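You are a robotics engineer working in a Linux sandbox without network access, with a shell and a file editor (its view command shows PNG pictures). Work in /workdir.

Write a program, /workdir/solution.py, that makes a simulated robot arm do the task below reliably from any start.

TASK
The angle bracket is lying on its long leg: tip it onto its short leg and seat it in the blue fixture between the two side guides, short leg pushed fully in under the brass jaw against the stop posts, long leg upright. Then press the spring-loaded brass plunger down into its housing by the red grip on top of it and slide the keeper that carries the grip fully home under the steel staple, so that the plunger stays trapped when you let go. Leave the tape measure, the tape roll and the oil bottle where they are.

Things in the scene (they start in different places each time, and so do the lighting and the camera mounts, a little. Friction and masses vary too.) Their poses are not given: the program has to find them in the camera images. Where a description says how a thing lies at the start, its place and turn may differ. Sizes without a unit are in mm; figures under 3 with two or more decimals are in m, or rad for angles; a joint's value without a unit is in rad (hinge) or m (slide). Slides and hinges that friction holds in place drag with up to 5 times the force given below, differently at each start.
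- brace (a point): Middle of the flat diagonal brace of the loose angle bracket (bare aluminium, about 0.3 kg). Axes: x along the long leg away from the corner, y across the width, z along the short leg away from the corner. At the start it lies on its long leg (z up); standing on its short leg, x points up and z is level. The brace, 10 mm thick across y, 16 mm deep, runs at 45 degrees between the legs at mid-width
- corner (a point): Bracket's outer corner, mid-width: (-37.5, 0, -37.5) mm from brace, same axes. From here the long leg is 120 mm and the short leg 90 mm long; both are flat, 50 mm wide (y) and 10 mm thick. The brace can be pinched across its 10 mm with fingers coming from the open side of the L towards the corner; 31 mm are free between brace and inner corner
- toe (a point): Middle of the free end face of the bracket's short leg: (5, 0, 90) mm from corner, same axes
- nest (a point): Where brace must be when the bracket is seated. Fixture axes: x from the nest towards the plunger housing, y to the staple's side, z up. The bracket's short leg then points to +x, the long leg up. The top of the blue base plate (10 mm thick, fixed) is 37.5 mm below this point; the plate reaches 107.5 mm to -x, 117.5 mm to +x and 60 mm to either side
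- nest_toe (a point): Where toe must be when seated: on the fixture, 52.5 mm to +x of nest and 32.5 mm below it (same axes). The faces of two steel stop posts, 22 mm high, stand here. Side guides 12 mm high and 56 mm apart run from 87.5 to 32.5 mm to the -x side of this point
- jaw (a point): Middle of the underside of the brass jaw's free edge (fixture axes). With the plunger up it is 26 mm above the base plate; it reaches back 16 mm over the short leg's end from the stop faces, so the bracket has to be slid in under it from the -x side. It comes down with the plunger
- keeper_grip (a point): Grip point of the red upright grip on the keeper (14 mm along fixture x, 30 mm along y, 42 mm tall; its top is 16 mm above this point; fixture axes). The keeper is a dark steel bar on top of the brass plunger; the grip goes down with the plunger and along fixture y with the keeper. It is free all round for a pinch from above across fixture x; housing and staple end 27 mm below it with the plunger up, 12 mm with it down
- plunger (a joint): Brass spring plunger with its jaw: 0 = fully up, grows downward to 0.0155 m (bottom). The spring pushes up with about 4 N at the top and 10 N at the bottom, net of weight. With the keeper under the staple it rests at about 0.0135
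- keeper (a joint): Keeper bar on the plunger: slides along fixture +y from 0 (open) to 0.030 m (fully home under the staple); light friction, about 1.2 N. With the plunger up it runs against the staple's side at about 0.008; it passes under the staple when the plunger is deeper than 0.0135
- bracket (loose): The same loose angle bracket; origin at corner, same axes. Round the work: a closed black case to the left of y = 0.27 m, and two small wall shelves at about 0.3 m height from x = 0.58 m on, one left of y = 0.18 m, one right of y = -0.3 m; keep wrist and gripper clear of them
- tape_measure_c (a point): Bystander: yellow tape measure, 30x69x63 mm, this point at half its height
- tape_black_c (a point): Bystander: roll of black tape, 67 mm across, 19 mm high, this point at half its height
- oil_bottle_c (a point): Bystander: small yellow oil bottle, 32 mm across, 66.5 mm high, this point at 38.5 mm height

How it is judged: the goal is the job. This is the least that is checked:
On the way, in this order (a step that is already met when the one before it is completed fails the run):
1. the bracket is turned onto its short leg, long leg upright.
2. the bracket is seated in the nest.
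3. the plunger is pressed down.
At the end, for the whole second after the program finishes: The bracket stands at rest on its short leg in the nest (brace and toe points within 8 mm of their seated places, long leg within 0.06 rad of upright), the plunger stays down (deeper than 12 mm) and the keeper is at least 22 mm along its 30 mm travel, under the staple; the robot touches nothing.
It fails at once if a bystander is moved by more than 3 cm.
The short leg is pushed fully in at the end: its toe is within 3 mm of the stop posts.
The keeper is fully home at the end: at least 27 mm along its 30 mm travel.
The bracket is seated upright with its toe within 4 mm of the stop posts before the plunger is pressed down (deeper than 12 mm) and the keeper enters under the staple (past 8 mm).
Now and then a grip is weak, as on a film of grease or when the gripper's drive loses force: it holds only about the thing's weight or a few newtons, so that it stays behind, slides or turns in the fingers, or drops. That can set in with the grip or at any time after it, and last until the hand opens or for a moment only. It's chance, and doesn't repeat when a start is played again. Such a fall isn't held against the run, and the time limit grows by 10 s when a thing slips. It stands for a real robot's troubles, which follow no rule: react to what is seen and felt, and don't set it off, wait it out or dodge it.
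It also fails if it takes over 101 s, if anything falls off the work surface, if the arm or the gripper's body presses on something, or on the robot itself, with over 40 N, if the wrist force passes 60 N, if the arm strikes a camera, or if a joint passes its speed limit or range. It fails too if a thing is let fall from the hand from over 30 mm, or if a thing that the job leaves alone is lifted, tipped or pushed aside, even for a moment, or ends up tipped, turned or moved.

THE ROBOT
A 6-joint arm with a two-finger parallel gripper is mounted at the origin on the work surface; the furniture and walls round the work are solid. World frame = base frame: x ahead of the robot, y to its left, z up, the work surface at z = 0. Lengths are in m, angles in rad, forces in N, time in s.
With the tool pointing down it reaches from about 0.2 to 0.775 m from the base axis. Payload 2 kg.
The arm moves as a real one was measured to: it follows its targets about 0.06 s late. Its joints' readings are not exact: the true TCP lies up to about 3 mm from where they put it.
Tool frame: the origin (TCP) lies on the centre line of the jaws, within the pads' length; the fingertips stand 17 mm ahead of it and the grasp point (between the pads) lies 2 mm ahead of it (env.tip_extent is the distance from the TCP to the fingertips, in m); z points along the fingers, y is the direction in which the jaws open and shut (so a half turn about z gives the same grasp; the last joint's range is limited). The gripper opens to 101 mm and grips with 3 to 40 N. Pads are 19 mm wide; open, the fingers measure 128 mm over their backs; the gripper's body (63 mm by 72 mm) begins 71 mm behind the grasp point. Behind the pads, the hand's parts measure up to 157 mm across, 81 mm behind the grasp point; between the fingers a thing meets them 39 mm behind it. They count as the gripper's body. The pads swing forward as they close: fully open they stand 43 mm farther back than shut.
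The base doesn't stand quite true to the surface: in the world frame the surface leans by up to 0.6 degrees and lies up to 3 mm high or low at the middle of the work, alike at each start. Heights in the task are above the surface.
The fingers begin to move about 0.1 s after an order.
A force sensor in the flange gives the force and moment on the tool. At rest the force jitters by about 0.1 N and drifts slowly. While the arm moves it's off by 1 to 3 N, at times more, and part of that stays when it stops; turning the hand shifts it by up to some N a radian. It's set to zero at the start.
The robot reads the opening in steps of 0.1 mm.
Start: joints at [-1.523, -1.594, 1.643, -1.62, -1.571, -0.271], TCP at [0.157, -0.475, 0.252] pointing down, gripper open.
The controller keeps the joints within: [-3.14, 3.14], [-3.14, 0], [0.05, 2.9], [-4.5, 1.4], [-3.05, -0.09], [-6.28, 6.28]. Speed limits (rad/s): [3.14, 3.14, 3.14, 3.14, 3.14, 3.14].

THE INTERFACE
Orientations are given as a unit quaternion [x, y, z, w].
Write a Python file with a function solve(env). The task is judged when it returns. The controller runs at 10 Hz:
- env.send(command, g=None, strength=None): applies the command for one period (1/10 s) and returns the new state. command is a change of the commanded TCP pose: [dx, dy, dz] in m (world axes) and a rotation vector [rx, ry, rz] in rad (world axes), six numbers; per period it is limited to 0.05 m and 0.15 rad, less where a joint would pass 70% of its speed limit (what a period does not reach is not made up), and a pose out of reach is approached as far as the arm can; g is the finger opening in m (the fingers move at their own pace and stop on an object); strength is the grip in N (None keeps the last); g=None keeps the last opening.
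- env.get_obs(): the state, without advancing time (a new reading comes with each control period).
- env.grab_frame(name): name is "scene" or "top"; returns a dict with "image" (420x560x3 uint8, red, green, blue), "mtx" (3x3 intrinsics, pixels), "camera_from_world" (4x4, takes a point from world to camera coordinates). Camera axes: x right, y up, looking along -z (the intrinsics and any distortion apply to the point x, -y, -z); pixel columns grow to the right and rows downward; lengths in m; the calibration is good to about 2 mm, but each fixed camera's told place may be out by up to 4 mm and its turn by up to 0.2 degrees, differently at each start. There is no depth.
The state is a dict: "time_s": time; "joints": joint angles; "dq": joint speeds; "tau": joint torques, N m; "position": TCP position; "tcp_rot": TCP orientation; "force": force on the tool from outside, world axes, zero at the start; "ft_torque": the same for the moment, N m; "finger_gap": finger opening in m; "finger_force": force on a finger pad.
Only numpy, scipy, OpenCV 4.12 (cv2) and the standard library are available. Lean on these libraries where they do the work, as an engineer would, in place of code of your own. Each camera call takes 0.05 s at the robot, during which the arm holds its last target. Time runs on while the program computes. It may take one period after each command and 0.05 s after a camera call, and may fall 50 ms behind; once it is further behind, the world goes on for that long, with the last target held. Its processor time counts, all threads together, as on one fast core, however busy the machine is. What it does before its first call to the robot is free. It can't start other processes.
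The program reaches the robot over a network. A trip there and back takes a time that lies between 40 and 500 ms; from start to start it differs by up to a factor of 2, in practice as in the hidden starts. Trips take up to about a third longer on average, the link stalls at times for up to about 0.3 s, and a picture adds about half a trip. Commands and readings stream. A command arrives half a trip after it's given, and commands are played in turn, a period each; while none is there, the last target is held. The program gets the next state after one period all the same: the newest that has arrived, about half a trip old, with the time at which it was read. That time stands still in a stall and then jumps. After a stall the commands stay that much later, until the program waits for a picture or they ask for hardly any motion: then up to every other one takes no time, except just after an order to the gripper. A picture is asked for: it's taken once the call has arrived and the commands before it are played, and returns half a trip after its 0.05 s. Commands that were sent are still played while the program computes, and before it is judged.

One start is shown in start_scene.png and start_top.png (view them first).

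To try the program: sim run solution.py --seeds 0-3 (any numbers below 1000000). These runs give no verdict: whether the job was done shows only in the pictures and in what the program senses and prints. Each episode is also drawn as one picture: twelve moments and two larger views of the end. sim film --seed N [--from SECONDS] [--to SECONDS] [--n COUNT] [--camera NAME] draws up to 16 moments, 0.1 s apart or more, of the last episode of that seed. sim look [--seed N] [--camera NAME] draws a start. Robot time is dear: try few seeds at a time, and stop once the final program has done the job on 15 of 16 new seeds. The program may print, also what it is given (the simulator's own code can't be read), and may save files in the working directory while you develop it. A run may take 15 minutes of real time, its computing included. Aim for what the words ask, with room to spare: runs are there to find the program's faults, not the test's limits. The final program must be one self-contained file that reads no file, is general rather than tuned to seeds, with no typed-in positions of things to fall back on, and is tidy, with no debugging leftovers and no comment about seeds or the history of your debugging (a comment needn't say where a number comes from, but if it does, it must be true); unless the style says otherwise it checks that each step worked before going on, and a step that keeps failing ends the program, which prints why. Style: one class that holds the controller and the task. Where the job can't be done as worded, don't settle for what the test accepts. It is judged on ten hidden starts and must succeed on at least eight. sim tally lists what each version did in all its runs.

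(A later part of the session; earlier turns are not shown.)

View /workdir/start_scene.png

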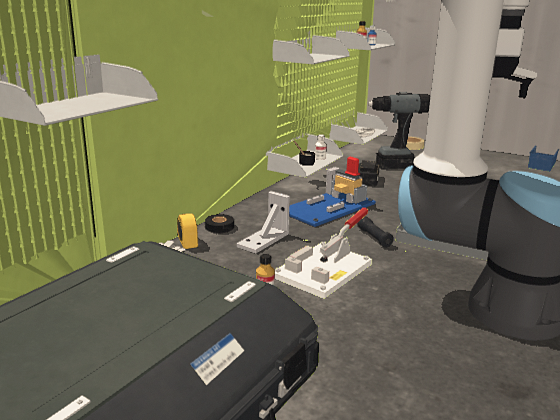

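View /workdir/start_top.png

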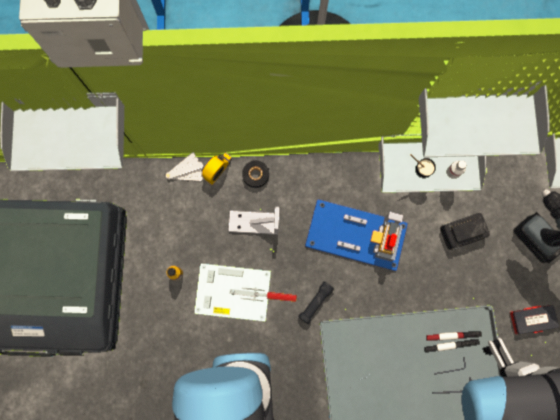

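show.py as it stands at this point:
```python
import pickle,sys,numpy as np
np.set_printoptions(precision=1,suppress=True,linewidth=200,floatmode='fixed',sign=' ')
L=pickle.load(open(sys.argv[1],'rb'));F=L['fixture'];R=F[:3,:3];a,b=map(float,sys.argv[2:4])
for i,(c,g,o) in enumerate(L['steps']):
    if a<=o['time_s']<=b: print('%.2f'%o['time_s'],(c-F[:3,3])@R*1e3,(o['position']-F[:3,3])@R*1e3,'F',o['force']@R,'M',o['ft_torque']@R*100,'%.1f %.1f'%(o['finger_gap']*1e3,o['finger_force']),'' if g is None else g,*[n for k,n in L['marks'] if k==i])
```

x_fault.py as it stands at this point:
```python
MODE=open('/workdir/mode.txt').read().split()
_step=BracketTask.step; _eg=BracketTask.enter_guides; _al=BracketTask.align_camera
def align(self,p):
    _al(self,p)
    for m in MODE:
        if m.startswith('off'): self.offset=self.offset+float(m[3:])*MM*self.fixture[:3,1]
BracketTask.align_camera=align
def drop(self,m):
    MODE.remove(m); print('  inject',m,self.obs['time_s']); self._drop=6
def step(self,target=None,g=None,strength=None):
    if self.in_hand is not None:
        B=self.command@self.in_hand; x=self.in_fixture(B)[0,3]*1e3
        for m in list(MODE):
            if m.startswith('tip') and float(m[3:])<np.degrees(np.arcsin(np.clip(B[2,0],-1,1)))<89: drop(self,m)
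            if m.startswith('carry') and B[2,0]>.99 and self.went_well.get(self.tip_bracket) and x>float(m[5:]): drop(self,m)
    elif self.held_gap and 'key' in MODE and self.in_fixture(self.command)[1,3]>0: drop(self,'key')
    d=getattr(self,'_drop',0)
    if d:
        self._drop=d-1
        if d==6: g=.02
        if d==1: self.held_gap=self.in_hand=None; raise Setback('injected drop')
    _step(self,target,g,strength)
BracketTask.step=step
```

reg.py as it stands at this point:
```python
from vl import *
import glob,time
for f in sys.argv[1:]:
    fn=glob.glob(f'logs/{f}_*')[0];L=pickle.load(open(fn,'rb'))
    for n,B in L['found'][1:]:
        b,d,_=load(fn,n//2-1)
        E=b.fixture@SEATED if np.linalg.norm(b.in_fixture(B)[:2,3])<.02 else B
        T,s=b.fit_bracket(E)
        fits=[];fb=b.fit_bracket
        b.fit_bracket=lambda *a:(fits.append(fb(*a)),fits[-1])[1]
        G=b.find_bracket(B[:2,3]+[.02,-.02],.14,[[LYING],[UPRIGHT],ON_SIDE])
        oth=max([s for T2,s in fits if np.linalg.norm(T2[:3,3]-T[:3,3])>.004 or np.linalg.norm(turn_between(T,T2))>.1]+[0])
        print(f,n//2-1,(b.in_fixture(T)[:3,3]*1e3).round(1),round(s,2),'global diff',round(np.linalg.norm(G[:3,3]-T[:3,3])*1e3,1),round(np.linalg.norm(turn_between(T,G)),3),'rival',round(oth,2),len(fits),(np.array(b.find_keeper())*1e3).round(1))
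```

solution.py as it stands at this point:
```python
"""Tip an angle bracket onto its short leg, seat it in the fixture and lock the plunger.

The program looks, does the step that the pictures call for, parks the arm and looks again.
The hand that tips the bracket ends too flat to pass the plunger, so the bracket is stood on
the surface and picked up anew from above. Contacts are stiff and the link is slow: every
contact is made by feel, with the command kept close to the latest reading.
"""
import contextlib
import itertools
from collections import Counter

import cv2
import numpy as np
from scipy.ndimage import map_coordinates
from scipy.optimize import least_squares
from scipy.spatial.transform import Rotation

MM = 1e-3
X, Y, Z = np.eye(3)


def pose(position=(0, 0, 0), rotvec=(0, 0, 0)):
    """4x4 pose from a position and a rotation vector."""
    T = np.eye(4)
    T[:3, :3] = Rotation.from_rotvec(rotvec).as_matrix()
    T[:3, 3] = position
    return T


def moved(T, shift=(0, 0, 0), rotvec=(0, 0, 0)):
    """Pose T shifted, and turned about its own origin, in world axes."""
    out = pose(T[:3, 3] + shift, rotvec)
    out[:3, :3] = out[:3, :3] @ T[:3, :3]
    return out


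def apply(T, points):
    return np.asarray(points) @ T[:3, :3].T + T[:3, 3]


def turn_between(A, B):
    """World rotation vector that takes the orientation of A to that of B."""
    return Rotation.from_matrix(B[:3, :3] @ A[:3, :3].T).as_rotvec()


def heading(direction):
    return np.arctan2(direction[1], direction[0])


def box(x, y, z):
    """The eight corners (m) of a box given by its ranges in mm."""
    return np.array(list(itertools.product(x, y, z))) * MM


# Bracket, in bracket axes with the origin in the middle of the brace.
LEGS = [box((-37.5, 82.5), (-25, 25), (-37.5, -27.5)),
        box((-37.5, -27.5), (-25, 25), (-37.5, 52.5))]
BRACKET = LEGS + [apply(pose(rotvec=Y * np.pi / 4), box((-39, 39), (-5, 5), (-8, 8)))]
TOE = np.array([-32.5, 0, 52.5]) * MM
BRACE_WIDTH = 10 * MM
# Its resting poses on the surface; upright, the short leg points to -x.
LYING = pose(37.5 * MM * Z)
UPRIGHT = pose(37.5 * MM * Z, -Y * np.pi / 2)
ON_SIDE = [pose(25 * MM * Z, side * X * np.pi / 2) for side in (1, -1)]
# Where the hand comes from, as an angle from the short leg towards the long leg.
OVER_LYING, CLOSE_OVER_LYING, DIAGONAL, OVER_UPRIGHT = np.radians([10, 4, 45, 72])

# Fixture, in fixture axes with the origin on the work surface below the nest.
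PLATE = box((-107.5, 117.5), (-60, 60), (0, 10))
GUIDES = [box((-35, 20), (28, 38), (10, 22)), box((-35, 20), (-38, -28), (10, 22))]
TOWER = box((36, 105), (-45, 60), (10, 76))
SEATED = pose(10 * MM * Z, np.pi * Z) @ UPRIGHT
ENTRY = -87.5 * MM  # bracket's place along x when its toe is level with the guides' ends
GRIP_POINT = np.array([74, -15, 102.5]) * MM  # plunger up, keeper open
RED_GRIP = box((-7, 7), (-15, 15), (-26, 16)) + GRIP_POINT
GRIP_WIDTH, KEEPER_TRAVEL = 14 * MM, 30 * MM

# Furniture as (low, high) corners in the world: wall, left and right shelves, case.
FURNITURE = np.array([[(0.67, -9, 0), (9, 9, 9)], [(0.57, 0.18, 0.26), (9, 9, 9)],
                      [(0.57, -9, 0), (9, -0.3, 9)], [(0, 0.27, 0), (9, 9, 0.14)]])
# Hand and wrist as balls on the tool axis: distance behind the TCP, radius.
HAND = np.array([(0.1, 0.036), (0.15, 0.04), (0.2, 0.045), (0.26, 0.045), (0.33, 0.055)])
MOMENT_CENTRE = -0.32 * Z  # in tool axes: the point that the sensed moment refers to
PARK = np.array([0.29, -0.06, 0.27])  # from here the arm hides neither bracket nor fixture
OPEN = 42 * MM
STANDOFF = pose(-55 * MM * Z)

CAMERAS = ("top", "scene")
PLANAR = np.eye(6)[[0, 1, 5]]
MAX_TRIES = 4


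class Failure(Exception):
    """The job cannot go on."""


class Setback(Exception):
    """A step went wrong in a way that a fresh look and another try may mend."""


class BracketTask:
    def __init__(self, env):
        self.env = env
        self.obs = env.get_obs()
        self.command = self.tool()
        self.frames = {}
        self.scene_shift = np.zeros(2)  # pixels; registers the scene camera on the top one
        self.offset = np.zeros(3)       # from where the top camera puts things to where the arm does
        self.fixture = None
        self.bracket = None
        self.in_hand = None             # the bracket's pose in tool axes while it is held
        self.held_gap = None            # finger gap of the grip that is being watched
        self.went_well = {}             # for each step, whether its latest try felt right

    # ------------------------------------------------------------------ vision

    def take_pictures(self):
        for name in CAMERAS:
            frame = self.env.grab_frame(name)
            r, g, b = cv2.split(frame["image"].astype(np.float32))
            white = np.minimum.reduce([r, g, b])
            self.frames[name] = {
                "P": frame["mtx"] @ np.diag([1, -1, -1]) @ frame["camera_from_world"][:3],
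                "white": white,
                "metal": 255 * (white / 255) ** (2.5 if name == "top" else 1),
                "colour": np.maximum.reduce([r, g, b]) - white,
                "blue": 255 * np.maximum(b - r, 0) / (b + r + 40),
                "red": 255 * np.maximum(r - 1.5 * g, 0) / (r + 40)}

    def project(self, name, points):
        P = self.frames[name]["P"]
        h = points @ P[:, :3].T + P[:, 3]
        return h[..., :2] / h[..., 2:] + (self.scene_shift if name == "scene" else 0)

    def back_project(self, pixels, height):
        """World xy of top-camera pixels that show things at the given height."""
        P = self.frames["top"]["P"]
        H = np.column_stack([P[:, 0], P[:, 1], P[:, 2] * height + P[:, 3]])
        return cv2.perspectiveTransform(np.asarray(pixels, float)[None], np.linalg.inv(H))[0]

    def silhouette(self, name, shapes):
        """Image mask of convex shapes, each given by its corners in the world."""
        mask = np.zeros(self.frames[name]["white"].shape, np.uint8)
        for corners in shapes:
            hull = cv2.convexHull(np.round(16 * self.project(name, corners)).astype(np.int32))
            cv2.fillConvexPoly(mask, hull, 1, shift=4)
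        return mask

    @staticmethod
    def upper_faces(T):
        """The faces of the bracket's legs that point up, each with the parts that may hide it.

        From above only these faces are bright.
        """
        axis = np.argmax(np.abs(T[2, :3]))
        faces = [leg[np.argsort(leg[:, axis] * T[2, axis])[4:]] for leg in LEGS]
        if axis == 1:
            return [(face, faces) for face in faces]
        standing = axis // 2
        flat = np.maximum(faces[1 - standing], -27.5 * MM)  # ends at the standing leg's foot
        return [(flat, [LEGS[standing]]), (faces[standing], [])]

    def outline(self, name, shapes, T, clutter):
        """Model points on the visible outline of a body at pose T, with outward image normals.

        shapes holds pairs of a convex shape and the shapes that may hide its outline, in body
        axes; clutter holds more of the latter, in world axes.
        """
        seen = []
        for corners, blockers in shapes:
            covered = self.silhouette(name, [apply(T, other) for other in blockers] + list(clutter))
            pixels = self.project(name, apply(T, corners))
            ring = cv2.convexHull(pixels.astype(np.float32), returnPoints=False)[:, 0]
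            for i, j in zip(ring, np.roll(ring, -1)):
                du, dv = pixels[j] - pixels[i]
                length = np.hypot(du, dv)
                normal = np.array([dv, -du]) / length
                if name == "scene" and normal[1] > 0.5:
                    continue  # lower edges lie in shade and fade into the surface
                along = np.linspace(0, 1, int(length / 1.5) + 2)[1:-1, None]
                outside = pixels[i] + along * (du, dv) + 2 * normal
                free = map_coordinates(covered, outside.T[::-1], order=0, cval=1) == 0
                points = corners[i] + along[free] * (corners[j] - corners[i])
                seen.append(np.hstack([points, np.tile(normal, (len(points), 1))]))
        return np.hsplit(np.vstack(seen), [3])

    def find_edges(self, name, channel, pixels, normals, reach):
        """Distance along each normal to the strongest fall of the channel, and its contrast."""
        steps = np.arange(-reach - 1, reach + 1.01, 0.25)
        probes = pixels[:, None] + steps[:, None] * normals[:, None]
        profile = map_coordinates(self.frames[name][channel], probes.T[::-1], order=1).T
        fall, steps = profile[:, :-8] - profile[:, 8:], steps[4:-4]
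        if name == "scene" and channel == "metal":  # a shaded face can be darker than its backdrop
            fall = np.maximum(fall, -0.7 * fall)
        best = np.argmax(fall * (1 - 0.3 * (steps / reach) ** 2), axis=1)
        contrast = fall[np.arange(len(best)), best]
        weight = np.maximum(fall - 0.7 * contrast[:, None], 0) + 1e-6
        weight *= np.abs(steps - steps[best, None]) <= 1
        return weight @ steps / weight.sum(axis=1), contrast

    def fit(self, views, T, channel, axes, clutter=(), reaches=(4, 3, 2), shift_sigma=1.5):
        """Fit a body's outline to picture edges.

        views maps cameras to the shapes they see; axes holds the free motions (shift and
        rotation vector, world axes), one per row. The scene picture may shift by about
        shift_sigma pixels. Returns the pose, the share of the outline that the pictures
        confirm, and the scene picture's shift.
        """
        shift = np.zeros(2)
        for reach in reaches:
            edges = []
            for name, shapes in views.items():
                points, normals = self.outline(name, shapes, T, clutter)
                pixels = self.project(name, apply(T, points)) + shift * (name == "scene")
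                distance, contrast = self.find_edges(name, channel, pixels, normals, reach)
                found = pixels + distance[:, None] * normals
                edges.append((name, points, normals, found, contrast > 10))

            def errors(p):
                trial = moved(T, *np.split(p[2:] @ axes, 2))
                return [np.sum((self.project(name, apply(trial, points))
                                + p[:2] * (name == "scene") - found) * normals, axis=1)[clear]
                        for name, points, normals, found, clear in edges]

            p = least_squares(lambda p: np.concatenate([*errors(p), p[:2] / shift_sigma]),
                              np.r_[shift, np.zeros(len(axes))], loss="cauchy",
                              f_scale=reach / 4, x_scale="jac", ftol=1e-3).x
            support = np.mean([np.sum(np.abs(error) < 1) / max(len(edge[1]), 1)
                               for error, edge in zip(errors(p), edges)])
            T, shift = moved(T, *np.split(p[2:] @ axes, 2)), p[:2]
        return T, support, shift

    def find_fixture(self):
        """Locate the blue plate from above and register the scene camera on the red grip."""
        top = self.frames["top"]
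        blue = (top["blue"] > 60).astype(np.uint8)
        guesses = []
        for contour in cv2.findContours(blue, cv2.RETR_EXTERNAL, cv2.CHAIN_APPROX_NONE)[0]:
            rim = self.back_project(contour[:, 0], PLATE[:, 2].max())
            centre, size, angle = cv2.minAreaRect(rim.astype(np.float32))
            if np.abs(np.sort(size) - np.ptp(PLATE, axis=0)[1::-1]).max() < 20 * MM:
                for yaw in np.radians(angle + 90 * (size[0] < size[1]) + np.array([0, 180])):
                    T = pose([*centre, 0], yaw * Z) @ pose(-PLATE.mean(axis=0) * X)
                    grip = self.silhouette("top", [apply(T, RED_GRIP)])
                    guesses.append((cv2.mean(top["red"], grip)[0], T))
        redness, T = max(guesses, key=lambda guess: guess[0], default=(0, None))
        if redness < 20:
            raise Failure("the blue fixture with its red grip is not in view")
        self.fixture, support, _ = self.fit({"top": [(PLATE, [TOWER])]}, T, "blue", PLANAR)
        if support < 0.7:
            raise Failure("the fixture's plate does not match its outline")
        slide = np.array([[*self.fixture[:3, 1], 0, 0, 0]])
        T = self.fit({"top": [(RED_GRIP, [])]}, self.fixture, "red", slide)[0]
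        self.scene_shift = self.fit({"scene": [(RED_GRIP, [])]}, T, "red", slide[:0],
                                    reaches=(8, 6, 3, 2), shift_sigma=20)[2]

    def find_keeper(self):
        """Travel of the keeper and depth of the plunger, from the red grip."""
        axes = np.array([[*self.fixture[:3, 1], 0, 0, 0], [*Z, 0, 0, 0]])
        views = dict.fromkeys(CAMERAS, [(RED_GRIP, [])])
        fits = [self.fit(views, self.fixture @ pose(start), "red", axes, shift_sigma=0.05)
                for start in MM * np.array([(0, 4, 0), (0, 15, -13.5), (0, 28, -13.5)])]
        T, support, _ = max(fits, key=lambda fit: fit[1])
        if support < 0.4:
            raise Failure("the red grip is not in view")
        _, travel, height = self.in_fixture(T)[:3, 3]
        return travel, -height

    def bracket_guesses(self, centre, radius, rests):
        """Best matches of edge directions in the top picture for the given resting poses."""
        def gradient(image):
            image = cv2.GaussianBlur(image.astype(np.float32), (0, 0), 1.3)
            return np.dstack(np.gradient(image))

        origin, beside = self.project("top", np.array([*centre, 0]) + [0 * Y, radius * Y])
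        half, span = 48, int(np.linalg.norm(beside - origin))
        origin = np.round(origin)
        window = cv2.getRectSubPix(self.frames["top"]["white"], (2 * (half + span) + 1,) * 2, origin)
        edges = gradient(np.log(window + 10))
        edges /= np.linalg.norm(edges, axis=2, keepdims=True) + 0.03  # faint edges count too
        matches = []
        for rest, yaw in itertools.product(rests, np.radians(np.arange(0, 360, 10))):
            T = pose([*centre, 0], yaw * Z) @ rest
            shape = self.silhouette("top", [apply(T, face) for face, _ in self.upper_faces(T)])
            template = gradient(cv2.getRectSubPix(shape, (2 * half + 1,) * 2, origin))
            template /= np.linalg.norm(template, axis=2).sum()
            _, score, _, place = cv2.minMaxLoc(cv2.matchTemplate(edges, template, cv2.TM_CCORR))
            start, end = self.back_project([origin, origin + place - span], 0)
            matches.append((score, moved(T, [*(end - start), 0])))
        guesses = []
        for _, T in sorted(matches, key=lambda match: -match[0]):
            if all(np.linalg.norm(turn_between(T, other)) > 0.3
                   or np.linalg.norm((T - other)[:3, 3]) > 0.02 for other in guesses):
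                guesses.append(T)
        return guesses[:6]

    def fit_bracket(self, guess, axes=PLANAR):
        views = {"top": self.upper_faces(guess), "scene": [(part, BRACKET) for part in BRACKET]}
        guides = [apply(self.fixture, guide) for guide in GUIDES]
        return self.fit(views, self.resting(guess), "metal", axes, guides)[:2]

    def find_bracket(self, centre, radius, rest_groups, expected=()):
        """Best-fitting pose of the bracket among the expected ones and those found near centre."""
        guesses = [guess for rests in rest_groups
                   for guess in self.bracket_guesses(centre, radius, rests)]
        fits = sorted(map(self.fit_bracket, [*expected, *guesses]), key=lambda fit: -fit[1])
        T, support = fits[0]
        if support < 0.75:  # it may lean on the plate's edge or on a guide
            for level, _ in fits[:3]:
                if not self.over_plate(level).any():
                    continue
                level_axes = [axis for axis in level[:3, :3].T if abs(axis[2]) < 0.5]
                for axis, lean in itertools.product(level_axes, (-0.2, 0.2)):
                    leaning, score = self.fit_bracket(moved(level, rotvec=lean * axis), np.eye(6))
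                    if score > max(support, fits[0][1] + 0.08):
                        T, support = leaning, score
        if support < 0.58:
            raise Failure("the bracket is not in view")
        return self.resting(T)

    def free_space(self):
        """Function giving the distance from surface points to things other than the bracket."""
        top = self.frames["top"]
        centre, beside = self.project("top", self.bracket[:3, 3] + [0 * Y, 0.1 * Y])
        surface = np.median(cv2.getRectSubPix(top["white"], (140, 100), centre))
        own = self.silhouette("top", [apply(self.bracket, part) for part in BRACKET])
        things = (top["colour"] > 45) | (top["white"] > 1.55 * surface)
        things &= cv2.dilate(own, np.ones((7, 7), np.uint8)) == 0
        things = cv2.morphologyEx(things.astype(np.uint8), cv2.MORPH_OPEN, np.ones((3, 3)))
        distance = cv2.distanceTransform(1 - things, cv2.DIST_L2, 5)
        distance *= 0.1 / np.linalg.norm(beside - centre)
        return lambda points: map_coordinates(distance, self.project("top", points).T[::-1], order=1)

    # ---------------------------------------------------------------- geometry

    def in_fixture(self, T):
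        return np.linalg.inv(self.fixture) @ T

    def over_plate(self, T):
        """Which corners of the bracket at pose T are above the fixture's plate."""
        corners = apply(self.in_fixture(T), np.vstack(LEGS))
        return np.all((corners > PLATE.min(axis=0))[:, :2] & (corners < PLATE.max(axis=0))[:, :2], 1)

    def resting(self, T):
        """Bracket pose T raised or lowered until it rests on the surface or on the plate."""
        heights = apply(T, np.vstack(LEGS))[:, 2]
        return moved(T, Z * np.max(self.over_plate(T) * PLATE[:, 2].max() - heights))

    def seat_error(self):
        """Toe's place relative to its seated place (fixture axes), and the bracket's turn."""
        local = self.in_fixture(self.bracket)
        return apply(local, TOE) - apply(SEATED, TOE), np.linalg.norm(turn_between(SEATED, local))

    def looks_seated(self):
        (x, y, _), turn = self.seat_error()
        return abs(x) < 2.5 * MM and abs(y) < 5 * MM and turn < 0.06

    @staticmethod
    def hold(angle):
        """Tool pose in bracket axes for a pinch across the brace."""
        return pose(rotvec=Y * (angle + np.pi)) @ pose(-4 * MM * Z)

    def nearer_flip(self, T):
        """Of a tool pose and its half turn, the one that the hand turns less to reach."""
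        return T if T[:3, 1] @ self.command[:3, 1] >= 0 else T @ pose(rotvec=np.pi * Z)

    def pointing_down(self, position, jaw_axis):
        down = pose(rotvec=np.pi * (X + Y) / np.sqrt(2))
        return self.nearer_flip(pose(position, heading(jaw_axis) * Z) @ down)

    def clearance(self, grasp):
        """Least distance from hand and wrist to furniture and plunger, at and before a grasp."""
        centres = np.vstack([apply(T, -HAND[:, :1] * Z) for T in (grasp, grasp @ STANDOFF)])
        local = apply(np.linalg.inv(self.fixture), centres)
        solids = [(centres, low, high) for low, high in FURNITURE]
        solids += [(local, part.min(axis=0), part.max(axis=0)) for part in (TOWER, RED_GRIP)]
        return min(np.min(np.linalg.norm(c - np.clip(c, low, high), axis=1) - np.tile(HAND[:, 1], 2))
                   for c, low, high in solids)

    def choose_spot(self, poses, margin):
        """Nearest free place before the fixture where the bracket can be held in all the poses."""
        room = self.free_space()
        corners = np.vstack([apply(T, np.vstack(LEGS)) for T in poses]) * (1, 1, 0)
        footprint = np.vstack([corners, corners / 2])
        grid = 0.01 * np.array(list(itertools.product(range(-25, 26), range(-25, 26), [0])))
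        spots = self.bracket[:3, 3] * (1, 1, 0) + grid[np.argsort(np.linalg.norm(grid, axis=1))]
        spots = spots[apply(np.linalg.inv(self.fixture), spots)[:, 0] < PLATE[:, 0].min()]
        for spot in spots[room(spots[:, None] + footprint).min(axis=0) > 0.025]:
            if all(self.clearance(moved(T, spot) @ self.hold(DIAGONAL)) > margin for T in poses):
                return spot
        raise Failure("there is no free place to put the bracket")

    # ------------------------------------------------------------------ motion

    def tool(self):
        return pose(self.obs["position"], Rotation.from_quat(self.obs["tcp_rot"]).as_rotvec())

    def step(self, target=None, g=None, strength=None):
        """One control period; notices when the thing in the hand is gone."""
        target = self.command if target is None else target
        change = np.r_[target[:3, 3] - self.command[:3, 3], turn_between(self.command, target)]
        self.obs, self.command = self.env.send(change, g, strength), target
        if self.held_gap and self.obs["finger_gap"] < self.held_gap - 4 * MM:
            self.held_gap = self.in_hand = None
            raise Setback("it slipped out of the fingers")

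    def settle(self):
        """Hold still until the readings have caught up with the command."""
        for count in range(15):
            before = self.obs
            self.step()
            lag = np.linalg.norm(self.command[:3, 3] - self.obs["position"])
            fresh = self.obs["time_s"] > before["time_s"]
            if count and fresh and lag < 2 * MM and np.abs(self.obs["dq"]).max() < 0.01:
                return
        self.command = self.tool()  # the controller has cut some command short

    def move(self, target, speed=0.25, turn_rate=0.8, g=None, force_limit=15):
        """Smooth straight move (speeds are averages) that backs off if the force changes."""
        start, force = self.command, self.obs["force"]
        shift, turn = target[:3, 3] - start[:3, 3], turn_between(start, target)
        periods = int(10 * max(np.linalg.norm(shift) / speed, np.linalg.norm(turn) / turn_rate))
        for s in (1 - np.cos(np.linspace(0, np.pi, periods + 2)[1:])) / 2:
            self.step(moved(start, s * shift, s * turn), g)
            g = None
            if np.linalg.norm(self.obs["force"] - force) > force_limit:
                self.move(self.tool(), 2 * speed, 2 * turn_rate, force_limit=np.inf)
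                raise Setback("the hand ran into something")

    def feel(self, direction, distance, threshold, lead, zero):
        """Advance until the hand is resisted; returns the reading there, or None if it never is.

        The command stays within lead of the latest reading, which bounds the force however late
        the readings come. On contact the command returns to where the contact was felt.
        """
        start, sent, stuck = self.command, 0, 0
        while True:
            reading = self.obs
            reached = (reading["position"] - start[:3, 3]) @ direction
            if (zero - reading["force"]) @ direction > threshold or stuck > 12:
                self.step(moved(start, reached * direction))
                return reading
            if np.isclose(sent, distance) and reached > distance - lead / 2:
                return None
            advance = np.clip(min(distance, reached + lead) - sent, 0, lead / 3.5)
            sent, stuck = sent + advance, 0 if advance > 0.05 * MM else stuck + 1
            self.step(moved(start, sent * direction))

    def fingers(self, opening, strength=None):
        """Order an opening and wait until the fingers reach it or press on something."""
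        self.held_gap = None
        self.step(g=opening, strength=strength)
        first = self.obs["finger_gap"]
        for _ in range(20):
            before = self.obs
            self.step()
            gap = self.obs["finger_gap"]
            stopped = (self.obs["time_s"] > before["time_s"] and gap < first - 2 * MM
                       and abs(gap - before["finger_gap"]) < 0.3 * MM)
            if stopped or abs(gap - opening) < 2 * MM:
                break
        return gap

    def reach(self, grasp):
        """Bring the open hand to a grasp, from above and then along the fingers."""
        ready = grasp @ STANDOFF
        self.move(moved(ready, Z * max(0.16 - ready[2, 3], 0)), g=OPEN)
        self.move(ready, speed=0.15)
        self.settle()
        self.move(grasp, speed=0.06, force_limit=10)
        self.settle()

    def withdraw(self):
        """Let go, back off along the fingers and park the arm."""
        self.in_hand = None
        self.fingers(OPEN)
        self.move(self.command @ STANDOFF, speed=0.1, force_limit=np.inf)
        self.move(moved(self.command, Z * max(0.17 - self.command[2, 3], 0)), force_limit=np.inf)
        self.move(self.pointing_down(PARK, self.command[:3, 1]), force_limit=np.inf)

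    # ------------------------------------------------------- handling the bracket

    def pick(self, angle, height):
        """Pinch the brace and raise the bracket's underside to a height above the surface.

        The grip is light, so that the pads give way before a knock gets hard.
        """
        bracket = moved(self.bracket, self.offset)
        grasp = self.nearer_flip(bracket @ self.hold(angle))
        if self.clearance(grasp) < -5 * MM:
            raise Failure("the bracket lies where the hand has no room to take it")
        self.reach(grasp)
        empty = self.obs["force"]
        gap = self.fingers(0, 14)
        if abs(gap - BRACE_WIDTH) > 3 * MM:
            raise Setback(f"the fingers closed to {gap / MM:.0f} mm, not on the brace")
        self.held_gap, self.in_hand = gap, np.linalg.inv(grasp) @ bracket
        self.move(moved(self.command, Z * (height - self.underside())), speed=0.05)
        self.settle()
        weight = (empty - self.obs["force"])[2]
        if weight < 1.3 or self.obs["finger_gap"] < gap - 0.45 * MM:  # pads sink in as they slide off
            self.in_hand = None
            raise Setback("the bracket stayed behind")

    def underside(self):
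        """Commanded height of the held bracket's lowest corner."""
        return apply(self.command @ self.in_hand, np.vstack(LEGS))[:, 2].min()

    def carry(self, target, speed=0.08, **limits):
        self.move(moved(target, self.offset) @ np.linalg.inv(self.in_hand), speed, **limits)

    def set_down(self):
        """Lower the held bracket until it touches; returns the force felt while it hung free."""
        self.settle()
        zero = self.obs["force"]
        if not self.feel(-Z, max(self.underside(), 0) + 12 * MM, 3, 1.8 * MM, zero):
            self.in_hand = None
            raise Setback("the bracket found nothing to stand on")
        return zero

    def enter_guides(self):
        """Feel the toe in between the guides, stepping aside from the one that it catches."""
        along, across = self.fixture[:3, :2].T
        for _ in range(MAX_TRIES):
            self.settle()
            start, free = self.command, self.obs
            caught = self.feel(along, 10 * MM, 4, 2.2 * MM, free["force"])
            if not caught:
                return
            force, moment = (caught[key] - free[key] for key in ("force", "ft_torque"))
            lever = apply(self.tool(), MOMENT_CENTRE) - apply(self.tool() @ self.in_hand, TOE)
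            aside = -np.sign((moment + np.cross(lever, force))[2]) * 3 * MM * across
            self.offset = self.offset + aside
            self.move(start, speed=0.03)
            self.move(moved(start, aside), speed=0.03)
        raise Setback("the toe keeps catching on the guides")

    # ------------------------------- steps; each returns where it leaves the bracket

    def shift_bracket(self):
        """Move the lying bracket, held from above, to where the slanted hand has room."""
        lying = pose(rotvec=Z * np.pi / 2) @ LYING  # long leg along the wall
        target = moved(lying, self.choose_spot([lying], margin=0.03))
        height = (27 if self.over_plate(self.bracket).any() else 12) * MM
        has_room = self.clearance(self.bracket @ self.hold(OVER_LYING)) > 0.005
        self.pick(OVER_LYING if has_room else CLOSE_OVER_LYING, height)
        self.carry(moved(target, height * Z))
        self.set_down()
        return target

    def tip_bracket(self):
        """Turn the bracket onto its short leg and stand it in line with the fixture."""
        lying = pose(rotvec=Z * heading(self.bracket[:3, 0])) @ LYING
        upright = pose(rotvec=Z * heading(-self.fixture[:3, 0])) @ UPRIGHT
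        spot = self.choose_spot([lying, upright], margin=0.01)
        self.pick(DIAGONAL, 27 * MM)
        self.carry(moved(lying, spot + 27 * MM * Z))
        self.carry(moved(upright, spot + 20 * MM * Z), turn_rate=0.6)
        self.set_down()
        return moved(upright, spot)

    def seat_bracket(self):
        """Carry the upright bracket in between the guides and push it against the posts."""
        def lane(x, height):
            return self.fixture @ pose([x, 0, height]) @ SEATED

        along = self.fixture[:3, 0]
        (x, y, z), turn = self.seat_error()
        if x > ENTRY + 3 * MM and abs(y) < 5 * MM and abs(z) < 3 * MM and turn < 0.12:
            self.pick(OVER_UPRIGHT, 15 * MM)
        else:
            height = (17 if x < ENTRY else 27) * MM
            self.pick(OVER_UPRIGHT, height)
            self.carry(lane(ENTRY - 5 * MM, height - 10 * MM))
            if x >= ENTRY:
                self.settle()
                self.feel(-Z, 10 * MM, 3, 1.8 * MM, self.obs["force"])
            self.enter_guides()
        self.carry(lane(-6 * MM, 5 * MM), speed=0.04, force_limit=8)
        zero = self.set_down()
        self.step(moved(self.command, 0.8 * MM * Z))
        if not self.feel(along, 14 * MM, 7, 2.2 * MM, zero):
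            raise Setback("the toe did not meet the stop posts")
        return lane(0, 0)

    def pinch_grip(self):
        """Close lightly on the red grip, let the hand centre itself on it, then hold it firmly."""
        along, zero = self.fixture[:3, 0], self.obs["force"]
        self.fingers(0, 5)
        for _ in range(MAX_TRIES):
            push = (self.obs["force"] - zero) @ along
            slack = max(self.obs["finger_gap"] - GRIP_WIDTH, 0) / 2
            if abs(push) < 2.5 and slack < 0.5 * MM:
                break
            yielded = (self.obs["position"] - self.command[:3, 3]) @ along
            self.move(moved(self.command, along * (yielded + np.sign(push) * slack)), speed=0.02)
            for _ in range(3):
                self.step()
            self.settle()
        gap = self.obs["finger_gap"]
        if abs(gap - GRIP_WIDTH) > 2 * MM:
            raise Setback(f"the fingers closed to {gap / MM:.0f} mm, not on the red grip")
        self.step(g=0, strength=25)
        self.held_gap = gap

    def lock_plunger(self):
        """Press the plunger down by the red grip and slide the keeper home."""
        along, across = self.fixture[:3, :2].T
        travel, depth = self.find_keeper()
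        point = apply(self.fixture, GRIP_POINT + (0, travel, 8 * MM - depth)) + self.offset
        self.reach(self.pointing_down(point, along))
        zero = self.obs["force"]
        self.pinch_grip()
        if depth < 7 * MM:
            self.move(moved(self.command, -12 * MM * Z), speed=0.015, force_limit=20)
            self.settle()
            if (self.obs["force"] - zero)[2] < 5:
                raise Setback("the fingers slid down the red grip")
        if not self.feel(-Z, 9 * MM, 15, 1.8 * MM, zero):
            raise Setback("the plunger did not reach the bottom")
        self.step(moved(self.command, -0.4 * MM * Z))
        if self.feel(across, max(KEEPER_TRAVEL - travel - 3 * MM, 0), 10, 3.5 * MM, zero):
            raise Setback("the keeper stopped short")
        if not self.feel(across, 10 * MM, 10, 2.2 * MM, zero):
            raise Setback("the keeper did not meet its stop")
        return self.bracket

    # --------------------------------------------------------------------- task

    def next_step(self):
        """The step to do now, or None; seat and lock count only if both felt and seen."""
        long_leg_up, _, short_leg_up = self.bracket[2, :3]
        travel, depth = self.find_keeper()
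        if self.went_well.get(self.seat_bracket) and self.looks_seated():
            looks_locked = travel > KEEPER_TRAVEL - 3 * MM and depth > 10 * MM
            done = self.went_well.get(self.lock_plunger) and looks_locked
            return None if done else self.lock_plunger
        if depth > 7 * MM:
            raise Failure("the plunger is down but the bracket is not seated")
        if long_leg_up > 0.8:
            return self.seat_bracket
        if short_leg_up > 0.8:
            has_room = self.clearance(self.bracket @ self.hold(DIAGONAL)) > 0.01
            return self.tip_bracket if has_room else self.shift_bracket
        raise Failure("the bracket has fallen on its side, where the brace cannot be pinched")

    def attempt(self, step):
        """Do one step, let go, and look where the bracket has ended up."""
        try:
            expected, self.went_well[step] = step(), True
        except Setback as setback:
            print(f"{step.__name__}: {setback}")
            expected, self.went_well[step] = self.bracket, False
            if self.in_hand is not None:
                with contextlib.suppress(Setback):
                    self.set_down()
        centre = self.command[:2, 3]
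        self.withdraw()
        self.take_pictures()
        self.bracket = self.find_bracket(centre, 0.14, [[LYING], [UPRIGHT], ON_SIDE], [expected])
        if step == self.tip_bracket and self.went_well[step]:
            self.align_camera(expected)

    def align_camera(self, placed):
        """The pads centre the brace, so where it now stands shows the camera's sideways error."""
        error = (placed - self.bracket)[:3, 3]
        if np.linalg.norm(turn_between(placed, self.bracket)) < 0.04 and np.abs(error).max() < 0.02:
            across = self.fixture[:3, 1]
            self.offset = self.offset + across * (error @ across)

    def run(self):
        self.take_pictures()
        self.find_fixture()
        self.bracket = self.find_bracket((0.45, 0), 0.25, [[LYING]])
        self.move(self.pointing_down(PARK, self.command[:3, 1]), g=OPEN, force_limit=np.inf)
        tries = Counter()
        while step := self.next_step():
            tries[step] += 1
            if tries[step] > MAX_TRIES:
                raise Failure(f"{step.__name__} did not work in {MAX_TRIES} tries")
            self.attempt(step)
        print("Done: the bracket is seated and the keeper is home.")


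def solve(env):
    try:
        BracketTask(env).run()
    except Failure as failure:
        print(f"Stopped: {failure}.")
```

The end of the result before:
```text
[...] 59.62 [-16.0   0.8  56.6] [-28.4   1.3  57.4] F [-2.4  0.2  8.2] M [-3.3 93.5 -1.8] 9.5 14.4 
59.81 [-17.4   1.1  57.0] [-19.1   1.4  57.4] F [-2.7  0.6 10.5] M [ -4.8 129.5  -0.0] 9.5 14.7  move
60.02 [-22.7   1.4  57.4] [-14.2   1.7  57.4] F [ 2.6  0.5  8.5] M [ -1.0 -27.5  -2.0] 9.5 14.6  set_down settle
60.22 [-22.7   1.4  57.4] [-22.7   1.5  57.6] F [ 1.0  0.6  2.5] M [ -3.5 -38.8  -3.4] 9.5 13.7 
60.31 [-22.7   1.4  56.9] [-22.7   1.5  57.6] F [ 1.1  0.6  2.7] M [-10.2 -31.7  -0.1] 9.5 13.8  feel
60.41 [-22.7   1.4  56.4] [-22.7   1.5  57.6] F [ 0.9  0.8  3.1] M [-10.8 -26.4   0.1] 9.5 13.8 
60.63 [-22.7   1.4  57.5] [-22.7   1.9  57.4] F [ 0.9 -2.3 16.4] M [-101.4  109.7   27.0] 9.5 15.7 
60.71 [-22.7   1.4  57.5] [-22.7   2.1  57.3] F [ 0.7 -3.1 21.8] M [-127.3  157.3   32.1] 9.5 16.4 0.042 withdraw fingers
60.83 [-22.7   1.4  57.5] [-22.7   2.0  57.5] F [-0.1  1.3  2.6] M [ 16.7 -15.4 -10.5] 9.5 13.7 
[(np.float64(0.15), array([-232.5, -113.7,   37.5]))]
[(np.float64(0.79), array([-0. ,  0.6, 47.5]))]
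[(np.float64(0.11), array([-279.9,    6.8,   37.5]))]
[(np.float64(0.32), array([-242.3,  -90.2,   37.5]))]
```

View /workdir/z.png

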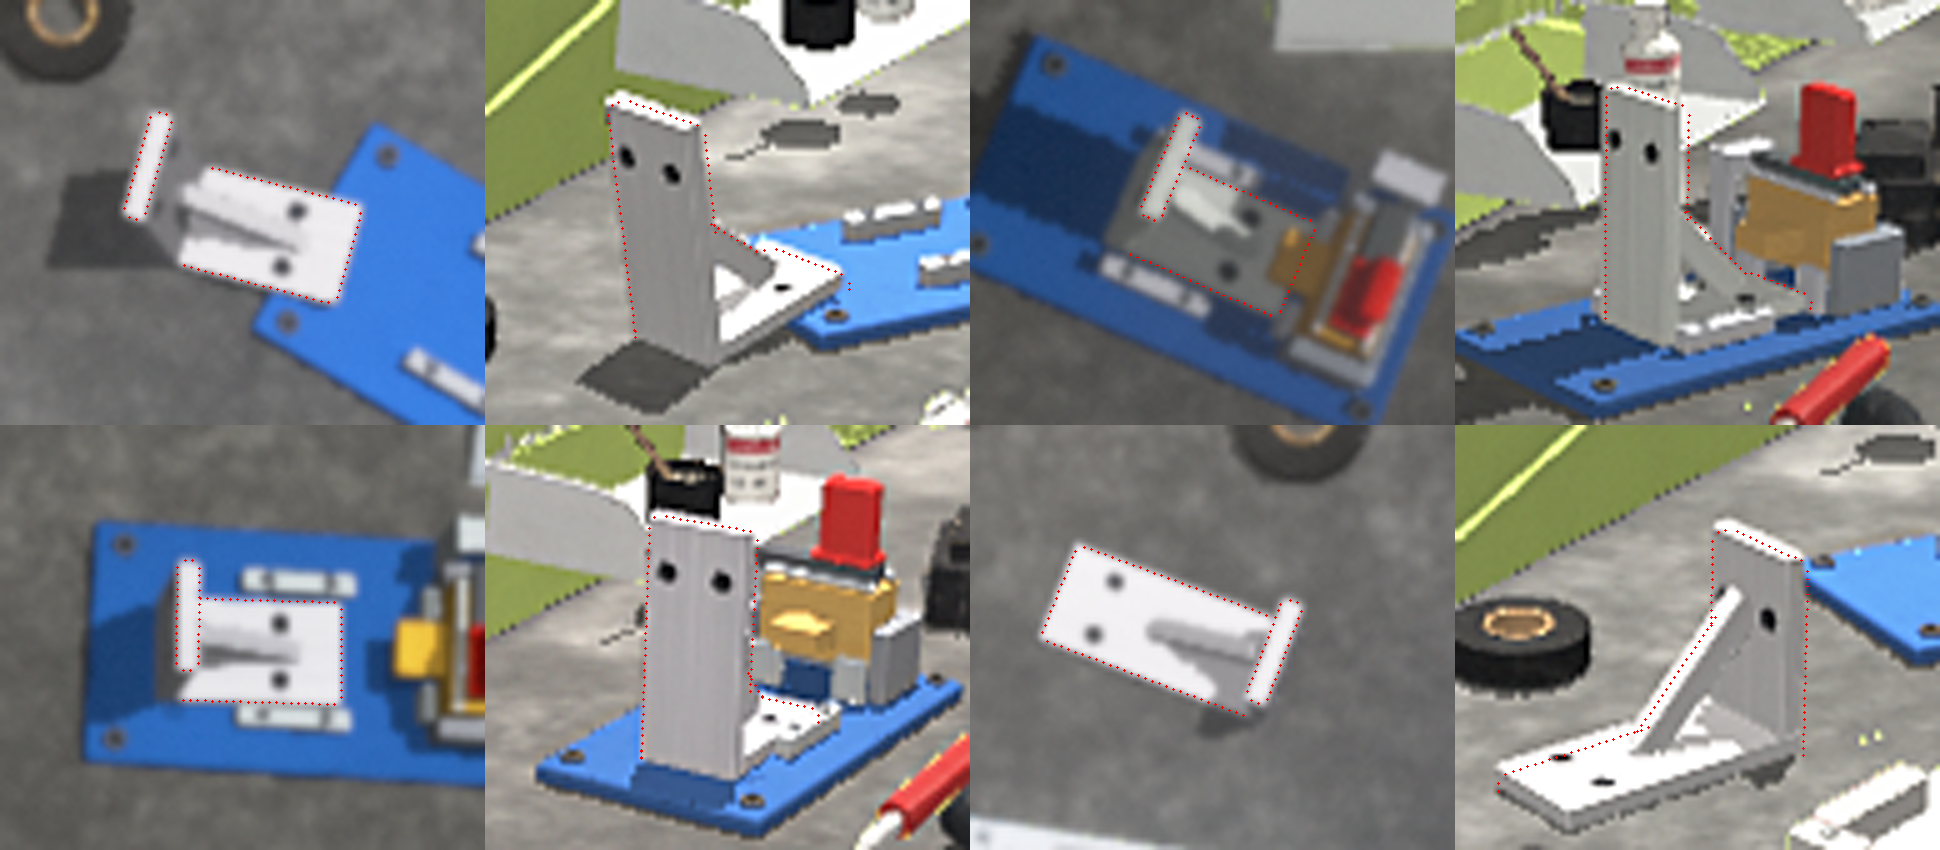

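```bash
cd /workdir; python3 show.py logs/20_* 5.8 9.1
```

```text
5.84 [-245.4 -101.1   40.3] [-245.4 -101.1   40.3] F [ 0.8  1.3  0.4] M [-77.9  99.1  -3.9] 42.0 0.0 
5.94 [-245.4 -101.1   40.3] [-245.4 -101.1   40.3] F [ 0.4  0.9  0.4] M [-78.3  98.7  -4.0] 42.0 0.0 0 fingers
6.04 [-245.4 -101.1   40.3] [-245.4 -101.1   40.3] F [ 0.9  0.9  0.6] M [-78.7  98.6  -4.6] 42.0 0.0 
6.15 [-245.4 -101.1   40.3] [-245.4 -101.1   40.3] F [ 0.8  1.0  0.4] M [-78.7  98.8  -2.4] 39.9 0.0 
6.22 [-245.4 -101.1   40.3] [-245.4 -101.1   40.3] F [ 1.0  1.1  0.5] M [-78.8  99.2  -2.8] 30.7 0.0 
6.33 [-245.4 -101.1   40.3] [-245.4 -101.1   40.3] F [ 1.4 -2.9  3.0] M [-125.1   24.7  -89.5] 17.9 1.9 
6.43 [-245.4 -101.1   40.3] [-245.4 -101.0   40.5] F [ 0.8  0.9  1.1] M [-66.4  76.3  -6.5] 9.4 14.7 
6.55 [-245.4 -101.1   40.3] [-245.4 -101.0   40.4] F [ 1.1  0.9  1.2] M [-64.5  76.0  -2.6] 9.4 14.7 
6.64 [-245.4 -101.1   42.1] [-245.4 -101.0   40.4] F [ 0.9  0.8  1.5] M [-64.0  77.6  -1.5] 9.4 14.7  move
6.74 [-245.4 -101.1   47.1] [-245.4 -101.0   40.5] F [ 1.0  0.6  1.3] M [-62.5  79.8   1.2] 9.4 14.7 
6.83 [-245.4 -101.1   53.8] [-245.4 -101.3   41.1] F [ 0.7  0.7 -2.2] M [-112.6  138.9   -3.3] 9.4 14.4 
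6.94 [-245.4 -101.1   60.6] [-245.4 -101.3   45.3] F [ 0.7  1.0 -2.3] M [-107.3  137.5   -1.3] 9.4 14.4 
7.04 [-245.4 -101.1   65.5] [-245.4 -101.3   51.5] F [ 0.6  1.3 -2.3] M [-108.7  136.0   -3.7] 9.4 14.4 
7.14 [-245.4 -101.1   67.3] [-245.4 -101.2   58.4] F [ 0.2  1.2 -2.8] M [-108.6  133.7   -6.8] 9.4 14.4 
7.24 [-245.4 -101.1   67.3] [-245.4 -101.2   63.9] F [ 0.5  0.7 -2.4] M [-109.6  130.8   -5.7] 9.4 14.4  settle
7.33 [-245.4 -101.1   67.3] [-245.5 -101.2   66.6] F [ 1.0  1.5 -2.4] M [-107.2  133.4   -4.4] 9.4 14.4 
7.39 [-245.4 -101.1   67.3] [-245.5 -101.2   67.2] F [ 0.9  1.5 -1.8] M [-105.2  132.4   -5.2] 9.4 14.4 
7.55 [-245.4 -101.1   67.3] [-245.4 -101.2   67.1] F [ 1.1  1.3 -2.1] M [-109.0  135.0   -4.7] 9.4 14.4  carry move
7.62 [-245.4 -101.1   67.3] [-245.4 -101.2   67.1] F [ 0.9  1.5 -2.2] M [-108.4  135.5   -4.6] 9.4 14.4  carry move
7.75 [-245.4 -101.1   67.2] [-245.4 -101.2   67.1] F [ 0.9  1.3 -2.0] M [-108.1  134.5   -5.1] 9.4 14.4 
7.83 [-245.3 -101.0   67.1] [-245.4 -101.3   67.1] F [ 0.7  1.4 -2.0] M [-108.0  135.2   -5.8] 9.4 14.4 
7.95 [-245.2 -101.0   67.0] [-245.4 -101.3   67.0] F [ 0.6  0.9 -2.6] M [-108.3  135.0   -3.9] 9.4 14.4 
8.04 [-245.0 -100.9   66.8] [-245.3 -101.3   66.9] F [ 1.1  0.9 -2.3] M [-107.6  133.2   -3.9] 9.4 14.4 
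8.15 [-244.9 -100.9   66.6] [-245.3 -101.3   66.7] F [ 0.5  1.0 -2.5] M [-105.1  128.6   -3.8] 9.4 14.4 
8.24 [-244.7 -100.8   66.3] [-245.1 -101.2   66.6] F [ 0.3  1.3 -2.3] M [-101.8  124.7   -3.5] 9.4 14.4 
8.31 [-244.5 -100.7   66.0] [-245.0 -101.2   66.5] F [ 0.4  0.9 -2.3] M [-99.3 123.7  -2.4] 9.4 14.4 
8.44 [-244.2 -100.7   65.7] [-244.8 -101.1   66.2] F [ 0.7  1.0 -1.8] M [-84.2 102.0  -4.4] 9.2 12.0 
8.54 [-244.0 -100.6   65.3] [-244.6 -100.9   66.0] F [-0.1  0.4  2.5] M [-53.2  52.8  -3.1] 8.9 12.1 
8.65 [-243.7 -100.5   65.0] [-244.4 -100.7   65.9] F [ 0.4  0.7  2.1] M [-38.8  37.0  -2.3] 8.9 12.2 
8.73 [-243.5 -100.4   64.6] [-244.2 -100.6   65.7] F [ 0.1  0.1  2.4] M [-34.5  32.9  -0.7] 8.9 12.3 
8.84 [-243.2 -100.3   64.2] [-243.9 -100.5   65.3] F [ 0.1  0.5  2.7] M [-31.5  27.1  -0.7] 8.9 12.5 
8.94 [-242.9 -100.2   63.8] [-243.7 -100.4   65.0] F [-0.1  0.8  3.2] M [-28.3  22.6  -0.0] 8.9 12.5 
9.05 [-242.6 -100.1   63.4] [-243.4 -100.3   64.5] F [-0.2  0.8  3.1] M [-24.2  17.5   1.7] 8.9 12.2
```

```bash
cd /workdir; python3 - <<'E'
s=open('solution.py').read()
def rep(a,b):
    global s
    assert s.count(a)==1,(a,s.count(a))
    s=s.replace(a,b)
rep('''        self.held_gap = None            # finger gap of the grip that is being watched
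''','''        self.least_gap = -np.inf        # a narrower finger gap means that the grip is slipping
''')
rep('''        """One control period; notices when the thing in the hand is gone."""''','''        """One control period; notices when the thing in the hand slips."""''')
rep('''        if self.held_gap and self.obs["finger_gap"] < self.held_gap - 4 * MM:
            self.held_gap = self.in_hand = None
            raise Setback("it slipped out of the fingers")''','''        if self.obs["finger_gap"] < self.least_gap:
            self.least_gap, self.in_hand = -np.inf, None
            raise Setback("the grip slipped")''')
rep('''        self.held_gap = None
        self.step(g=opening''','''        self.least_gap = -np.inf
        self.step(g=opening''')
rep('''        self.held_gap, self.in_hand = gap, np.linalg.inv(grasp) @ bracket
''','''        self.in_hand = np.linalg.inv(grasp) @ bracket
        self.least_gap = gap - 0.45 * MM  # the soft pads sink in as the brace slides to their tips
''')
rep('''        weight = (empty - self.obs["force"])[2]
        if weight < 1.3 or self.obs["finger_gap"] < gap - 0.45 * MM:  # pads sink in as they slide off
''','''        if (empty - self.obs["force"])[2] < 1.3:
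''')
rep('''Setback("the bracket stayed behind")''','''Setback("the bracket's weight is not in the hand")''')
rep("self.held_gap = gap\n","self.least_gap = gap - 4 * MM\n")
a=s.index("    def enter_guides");b=s.index("    # ------------------------------- steps")
s=s[:a]+'''    def enter_guides(self):
        """Feel the toe in between the guides, stepping aside from the one that it catches."""
        along, across = self.fixture[:3, :2].T
        start, aside = self.command, np.zeros(3)
        for _ in range(MAX_TRIES):
            self.settle()
            free = self.obs
            caught = self.feel(along, 10 * MM, 4, 2.2 * MM, free["force"])
            if not caught:
                self.offset = self.offset + aside
                return
            force, moment = (caught[key] - free[key] for key in ("force", "ft_torque"))
            lever = apply(self.tool(), MOMENT_CENTRE) - apply(self.tool() @ self.in_hand, TOE)
            side = (moment + np.cross(lever, force))[2] / np.linalg.norm(force[:2])
            self.move(moved(start, aside), speed=0.03)
            if abs(side) < 10 * MM:
                break
            aside = aside - np.sign(side) * 3 * MM * across
            self.move(moved(start, aside), speed=0.03)
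        raise Setback("the bracket is blocked at the guides")

'''+s[b:]
a=s.index("    def find_bracket");b=s.index("    def free_space")
s=s[:a]+'''    def find_bracket(self, centre, radius, rests, expected=()):
        """Best-fitting pose of the bracket among the expected ones and those found near centre."""
        guesses = [guess for rest in rests for guess in self.bracket_guesses(centre, radius, rest)]
        fits = sorted(map(self.fit_bracket, [*expected, *guesses]), key=lambda fit: -fit[1])
        if fits[0][1] < 0.72:
            fits += [(T, support - 0.08) for T, support in self.odd_fits(centre, radius, fits[:3])]
        T, support = max(fits, key=lambda fit: fit[1])
        if support < 0.55:
            raise Failure("the bracket is not in view")
        return self.resting(T)

    def odd_fits(self, centre, radius, level_fits):
        """Fits of a bracket that fell: on its side, or leaning on the plate's edge or a guide."""
        for rest in ON_SIDE:
            yield from map(self.fit_bracket, self.bracket_guesses(centre, radius, rest)[:3])
        for level, _ in level_fits:
            if self.over_plate(level).any():
                level_axes = [axis for axis in level[:3, :3].T if abs(axis[2]) < 0.5]
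                for axis, lean in itertools.product(level_axes, (-0.2, 0.2)):
                    yield self.fit_bracket(moved(level, rotvec=lean * axis), np.eye(6))

'''+s[b:]
rep("def bracket_guesses(self, centre, radius, rests):","def bracket_guesses(self, centre, radius, rest):")
rep("for the given resting poses.","for the bracket in a resting pose.")
rep("for rest, yaw in itertools.product(rests, np.radians(np.arange(0, 360, 10))):","for yaw in np.radians(np.arange(0, 360, 10)):")
rep("[[LYING], [UPRIGHT], ON_SIDE]","[LYING, UPRIGHT]")
rep("[[LYING]]","[LYING]")
open('solution.py','w').write(s)
E
sed -i 's/self.held_gap=self.in_hand=None/self.least_gap=-1;self.in_hand=None/; s/elif self.held_gap and/elif self.least_gap>0 and/' x_fault.py
sed -i 's/\[\[LYING\],\[UPRIGHT\],ON_SIDE\]/[LYING,UPRIGHT]/' reg.py; python3 reg.py 19 20 21 12 13 14 15 16 | awk '{print}' | cut -c1-110
python3 - <<'E'
import pickle,glob,numpy as np,sys
sys.path.insert(0,'/workdir')
from solution import *
for f in glob.glob('/workdir/logs/19_*')+glob.glob('/workdir/logs/21_*'):
    L=pickle.load(open(f,'rb'));M=L['marks'];S=L['steps'];F=L['fixture']
    i=[n for _,n in M].index('enter_guides')
    for j in range(i,i+14):
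        if M[j][1]=='feel' and M[j+1][1]=='move':
            a,b=S[M[j][0]-1][2],S[M[j+1][0]-2][2];f_,m=b['force']-a['force'],b['ft_torque']-a['ft_torque']
            print(f_.round(1),(m+np.cross(F[:3,:3]@[.047,0,.33],f_))[2]/np.linalg.norm(f_[:2]))
E
```

```text
19 1 [-209.2 -133.5   37.5] 0.97 global diff 0.0 0.0 rival 0.68 12 [ 2.8 -0.1]
19 2 [-0.   0.6 47.5] 0.79 global diff 0.6 0.014 rival 0.58 12 [ 2.8 -0.1]
19 3 [-0.   0.6 47.5] 0.78 global diff 0.1 0.002 rival 0.51 12 [14.4 13.1]
19 4 [ 0.1  0.5 47.5] 0.77 global diff 0.1 0.0 rival 0.6 12 [30.6 13.3]
20 1 [-240.9  -96.1   37.5] 0.86 global diff 0.1 0.006 rival 0.68 12 [ 2.7 -0.2]
20 2 [-231.7 -110.4   37.5] 0.79 global diff 0.0 0.001 rival 0.64 12 [ 2.8 -0.2]
20 3 [-235.3 -111.1   37.5] 0.82 global diff 0.0 0.001 rival 0.58 12 [ 2.7 -0.2]
20 4 [-138.3  -21.1   43.2] 0.93 global diff 0.2 0.001 rival 0.76 30 [ 2.7 -0.2]
20 5 [-23.9   1.2  47.5] 0.86 global diff 0.0 0.0 rival 0.62 12 [ 2.7 -0.2]
20 6 [ 0.3  0.3 47.5] 0.77 global diff 0.0 0.0 rival 0.6 12 [ 2.8 -0.2]
20 7 [ 0.4  0.3 47.5] 0.74 global diff 0.0 0.0 rival 0.63 12 [31.7 13.5]
21 1 [-265.1   24.6   37.5] 0.85 global diff 0.0 0.0 rival 0.62 12 [4.  0.1]
21 2 [-37.7  -2.6  47.5] 0.81 global diff 0.1 0.002 rival 0.57 12 [4.  0.1]
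21 3 [-0.1 -1.8 47.5] 0.78 global diff 0.1 0.003 rival 0.57 12 [4.  0.1]
21 4 [-0.  -1.8 47.5] 0.75 global diff 0.1 0.002 rival 0.61 12 [32.1 13.4]
12 1 [-247.  -100.    37.5] 0.9 global diff 0.0 0.0 rival 0.63 12 [ 2.7 -0.2]
12 2 [ 0.2  0.3 47.5] 0.78 global diff 0.0 0.0 rival 0.6 12 [ 2.7 -0.2]
12 3 [ 0.4  0.3 47.5] 0.76 global diff 0.0 0.0 rival 0.62 12 [31.7 13.5]
13 1 [-188.5  -57.9   37.5] 1.0 global diff 0.0 0.0 rival 0.68 12 [ 5.6 -0.1]
13 2 [-0.1  0.3 47.5] 0.84 global diff 0.0 0.0 rival 0.65 12 [ 5.6 -0.1]
13 3 [-0.1  0.2 47.5] 0.8 global diff 0.0 0.0 rival 0.62 12 [30.6 13.1]
14 1 [-245.2  -66.9   37.5] 0.93 global diff 0.0 0.001 rival 0.66 12 [ 2.4 -0. ]
14 2 [-245.3  -65.7   37.5] 0.92 global diff 0.0 0.0 rival 0.67 12 [ 2.4 -0. ]
14 3 [-0.3  0.5 47.5] 0.75 global diff 0.1 0.001 rival 0.61 12 [2.4 0. ]
14 4 [-0.3  0.5 47.5] 0.73 global diff 0.0 0.0 rival 0.62 12 [31. 13.]
15 1 [-242.6  -86.5   37.5] 0.98 global diff 0.0 0.0 rival 0.66 12 [3.9 0. ]
15 2 [-0.8  1.2 47.5] 0.76 global diff 0.0 0.0 rival 0.56 12 [ 4. -0.]
15 3 [-0.8  1.1 47.5] 0.78 global diff 0.0 0.0 rival 0.61 12 [31.2 13.2]
16 1 [-244.9  -15.6   37.5] 0.95 global diff 0.0 0.0 rival 0.79 12 [ 2.6 -0.1]
16 2 [-242.8  -26.7   37.5] 0.91 global diff 0.0 0.0 rival 0.76 12 [ 2.6 -0.1]
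16 3 [-240.3  -29.1   37.5] 0.97 global diff 0.0 0.0 rival 0.64 12 [ 2.6 -0.1]
16 4 [-0.6 -0.2 47.5] 0.81 global diff 0.0 0.0 rival 0.58 12 [ 2.6 -0.1]
16 5 [-0.4 -0.2 47.5] 0.81 global diff 0.0 0.0 rival 0.7 12 [31.3 13.2]
[1.6 4.5 0.8] 0.01687099647638591
[1.6 5.7 1. ] 0.01621506971162979
[0.8 6.2 1.4] -0.027547157455225388
```

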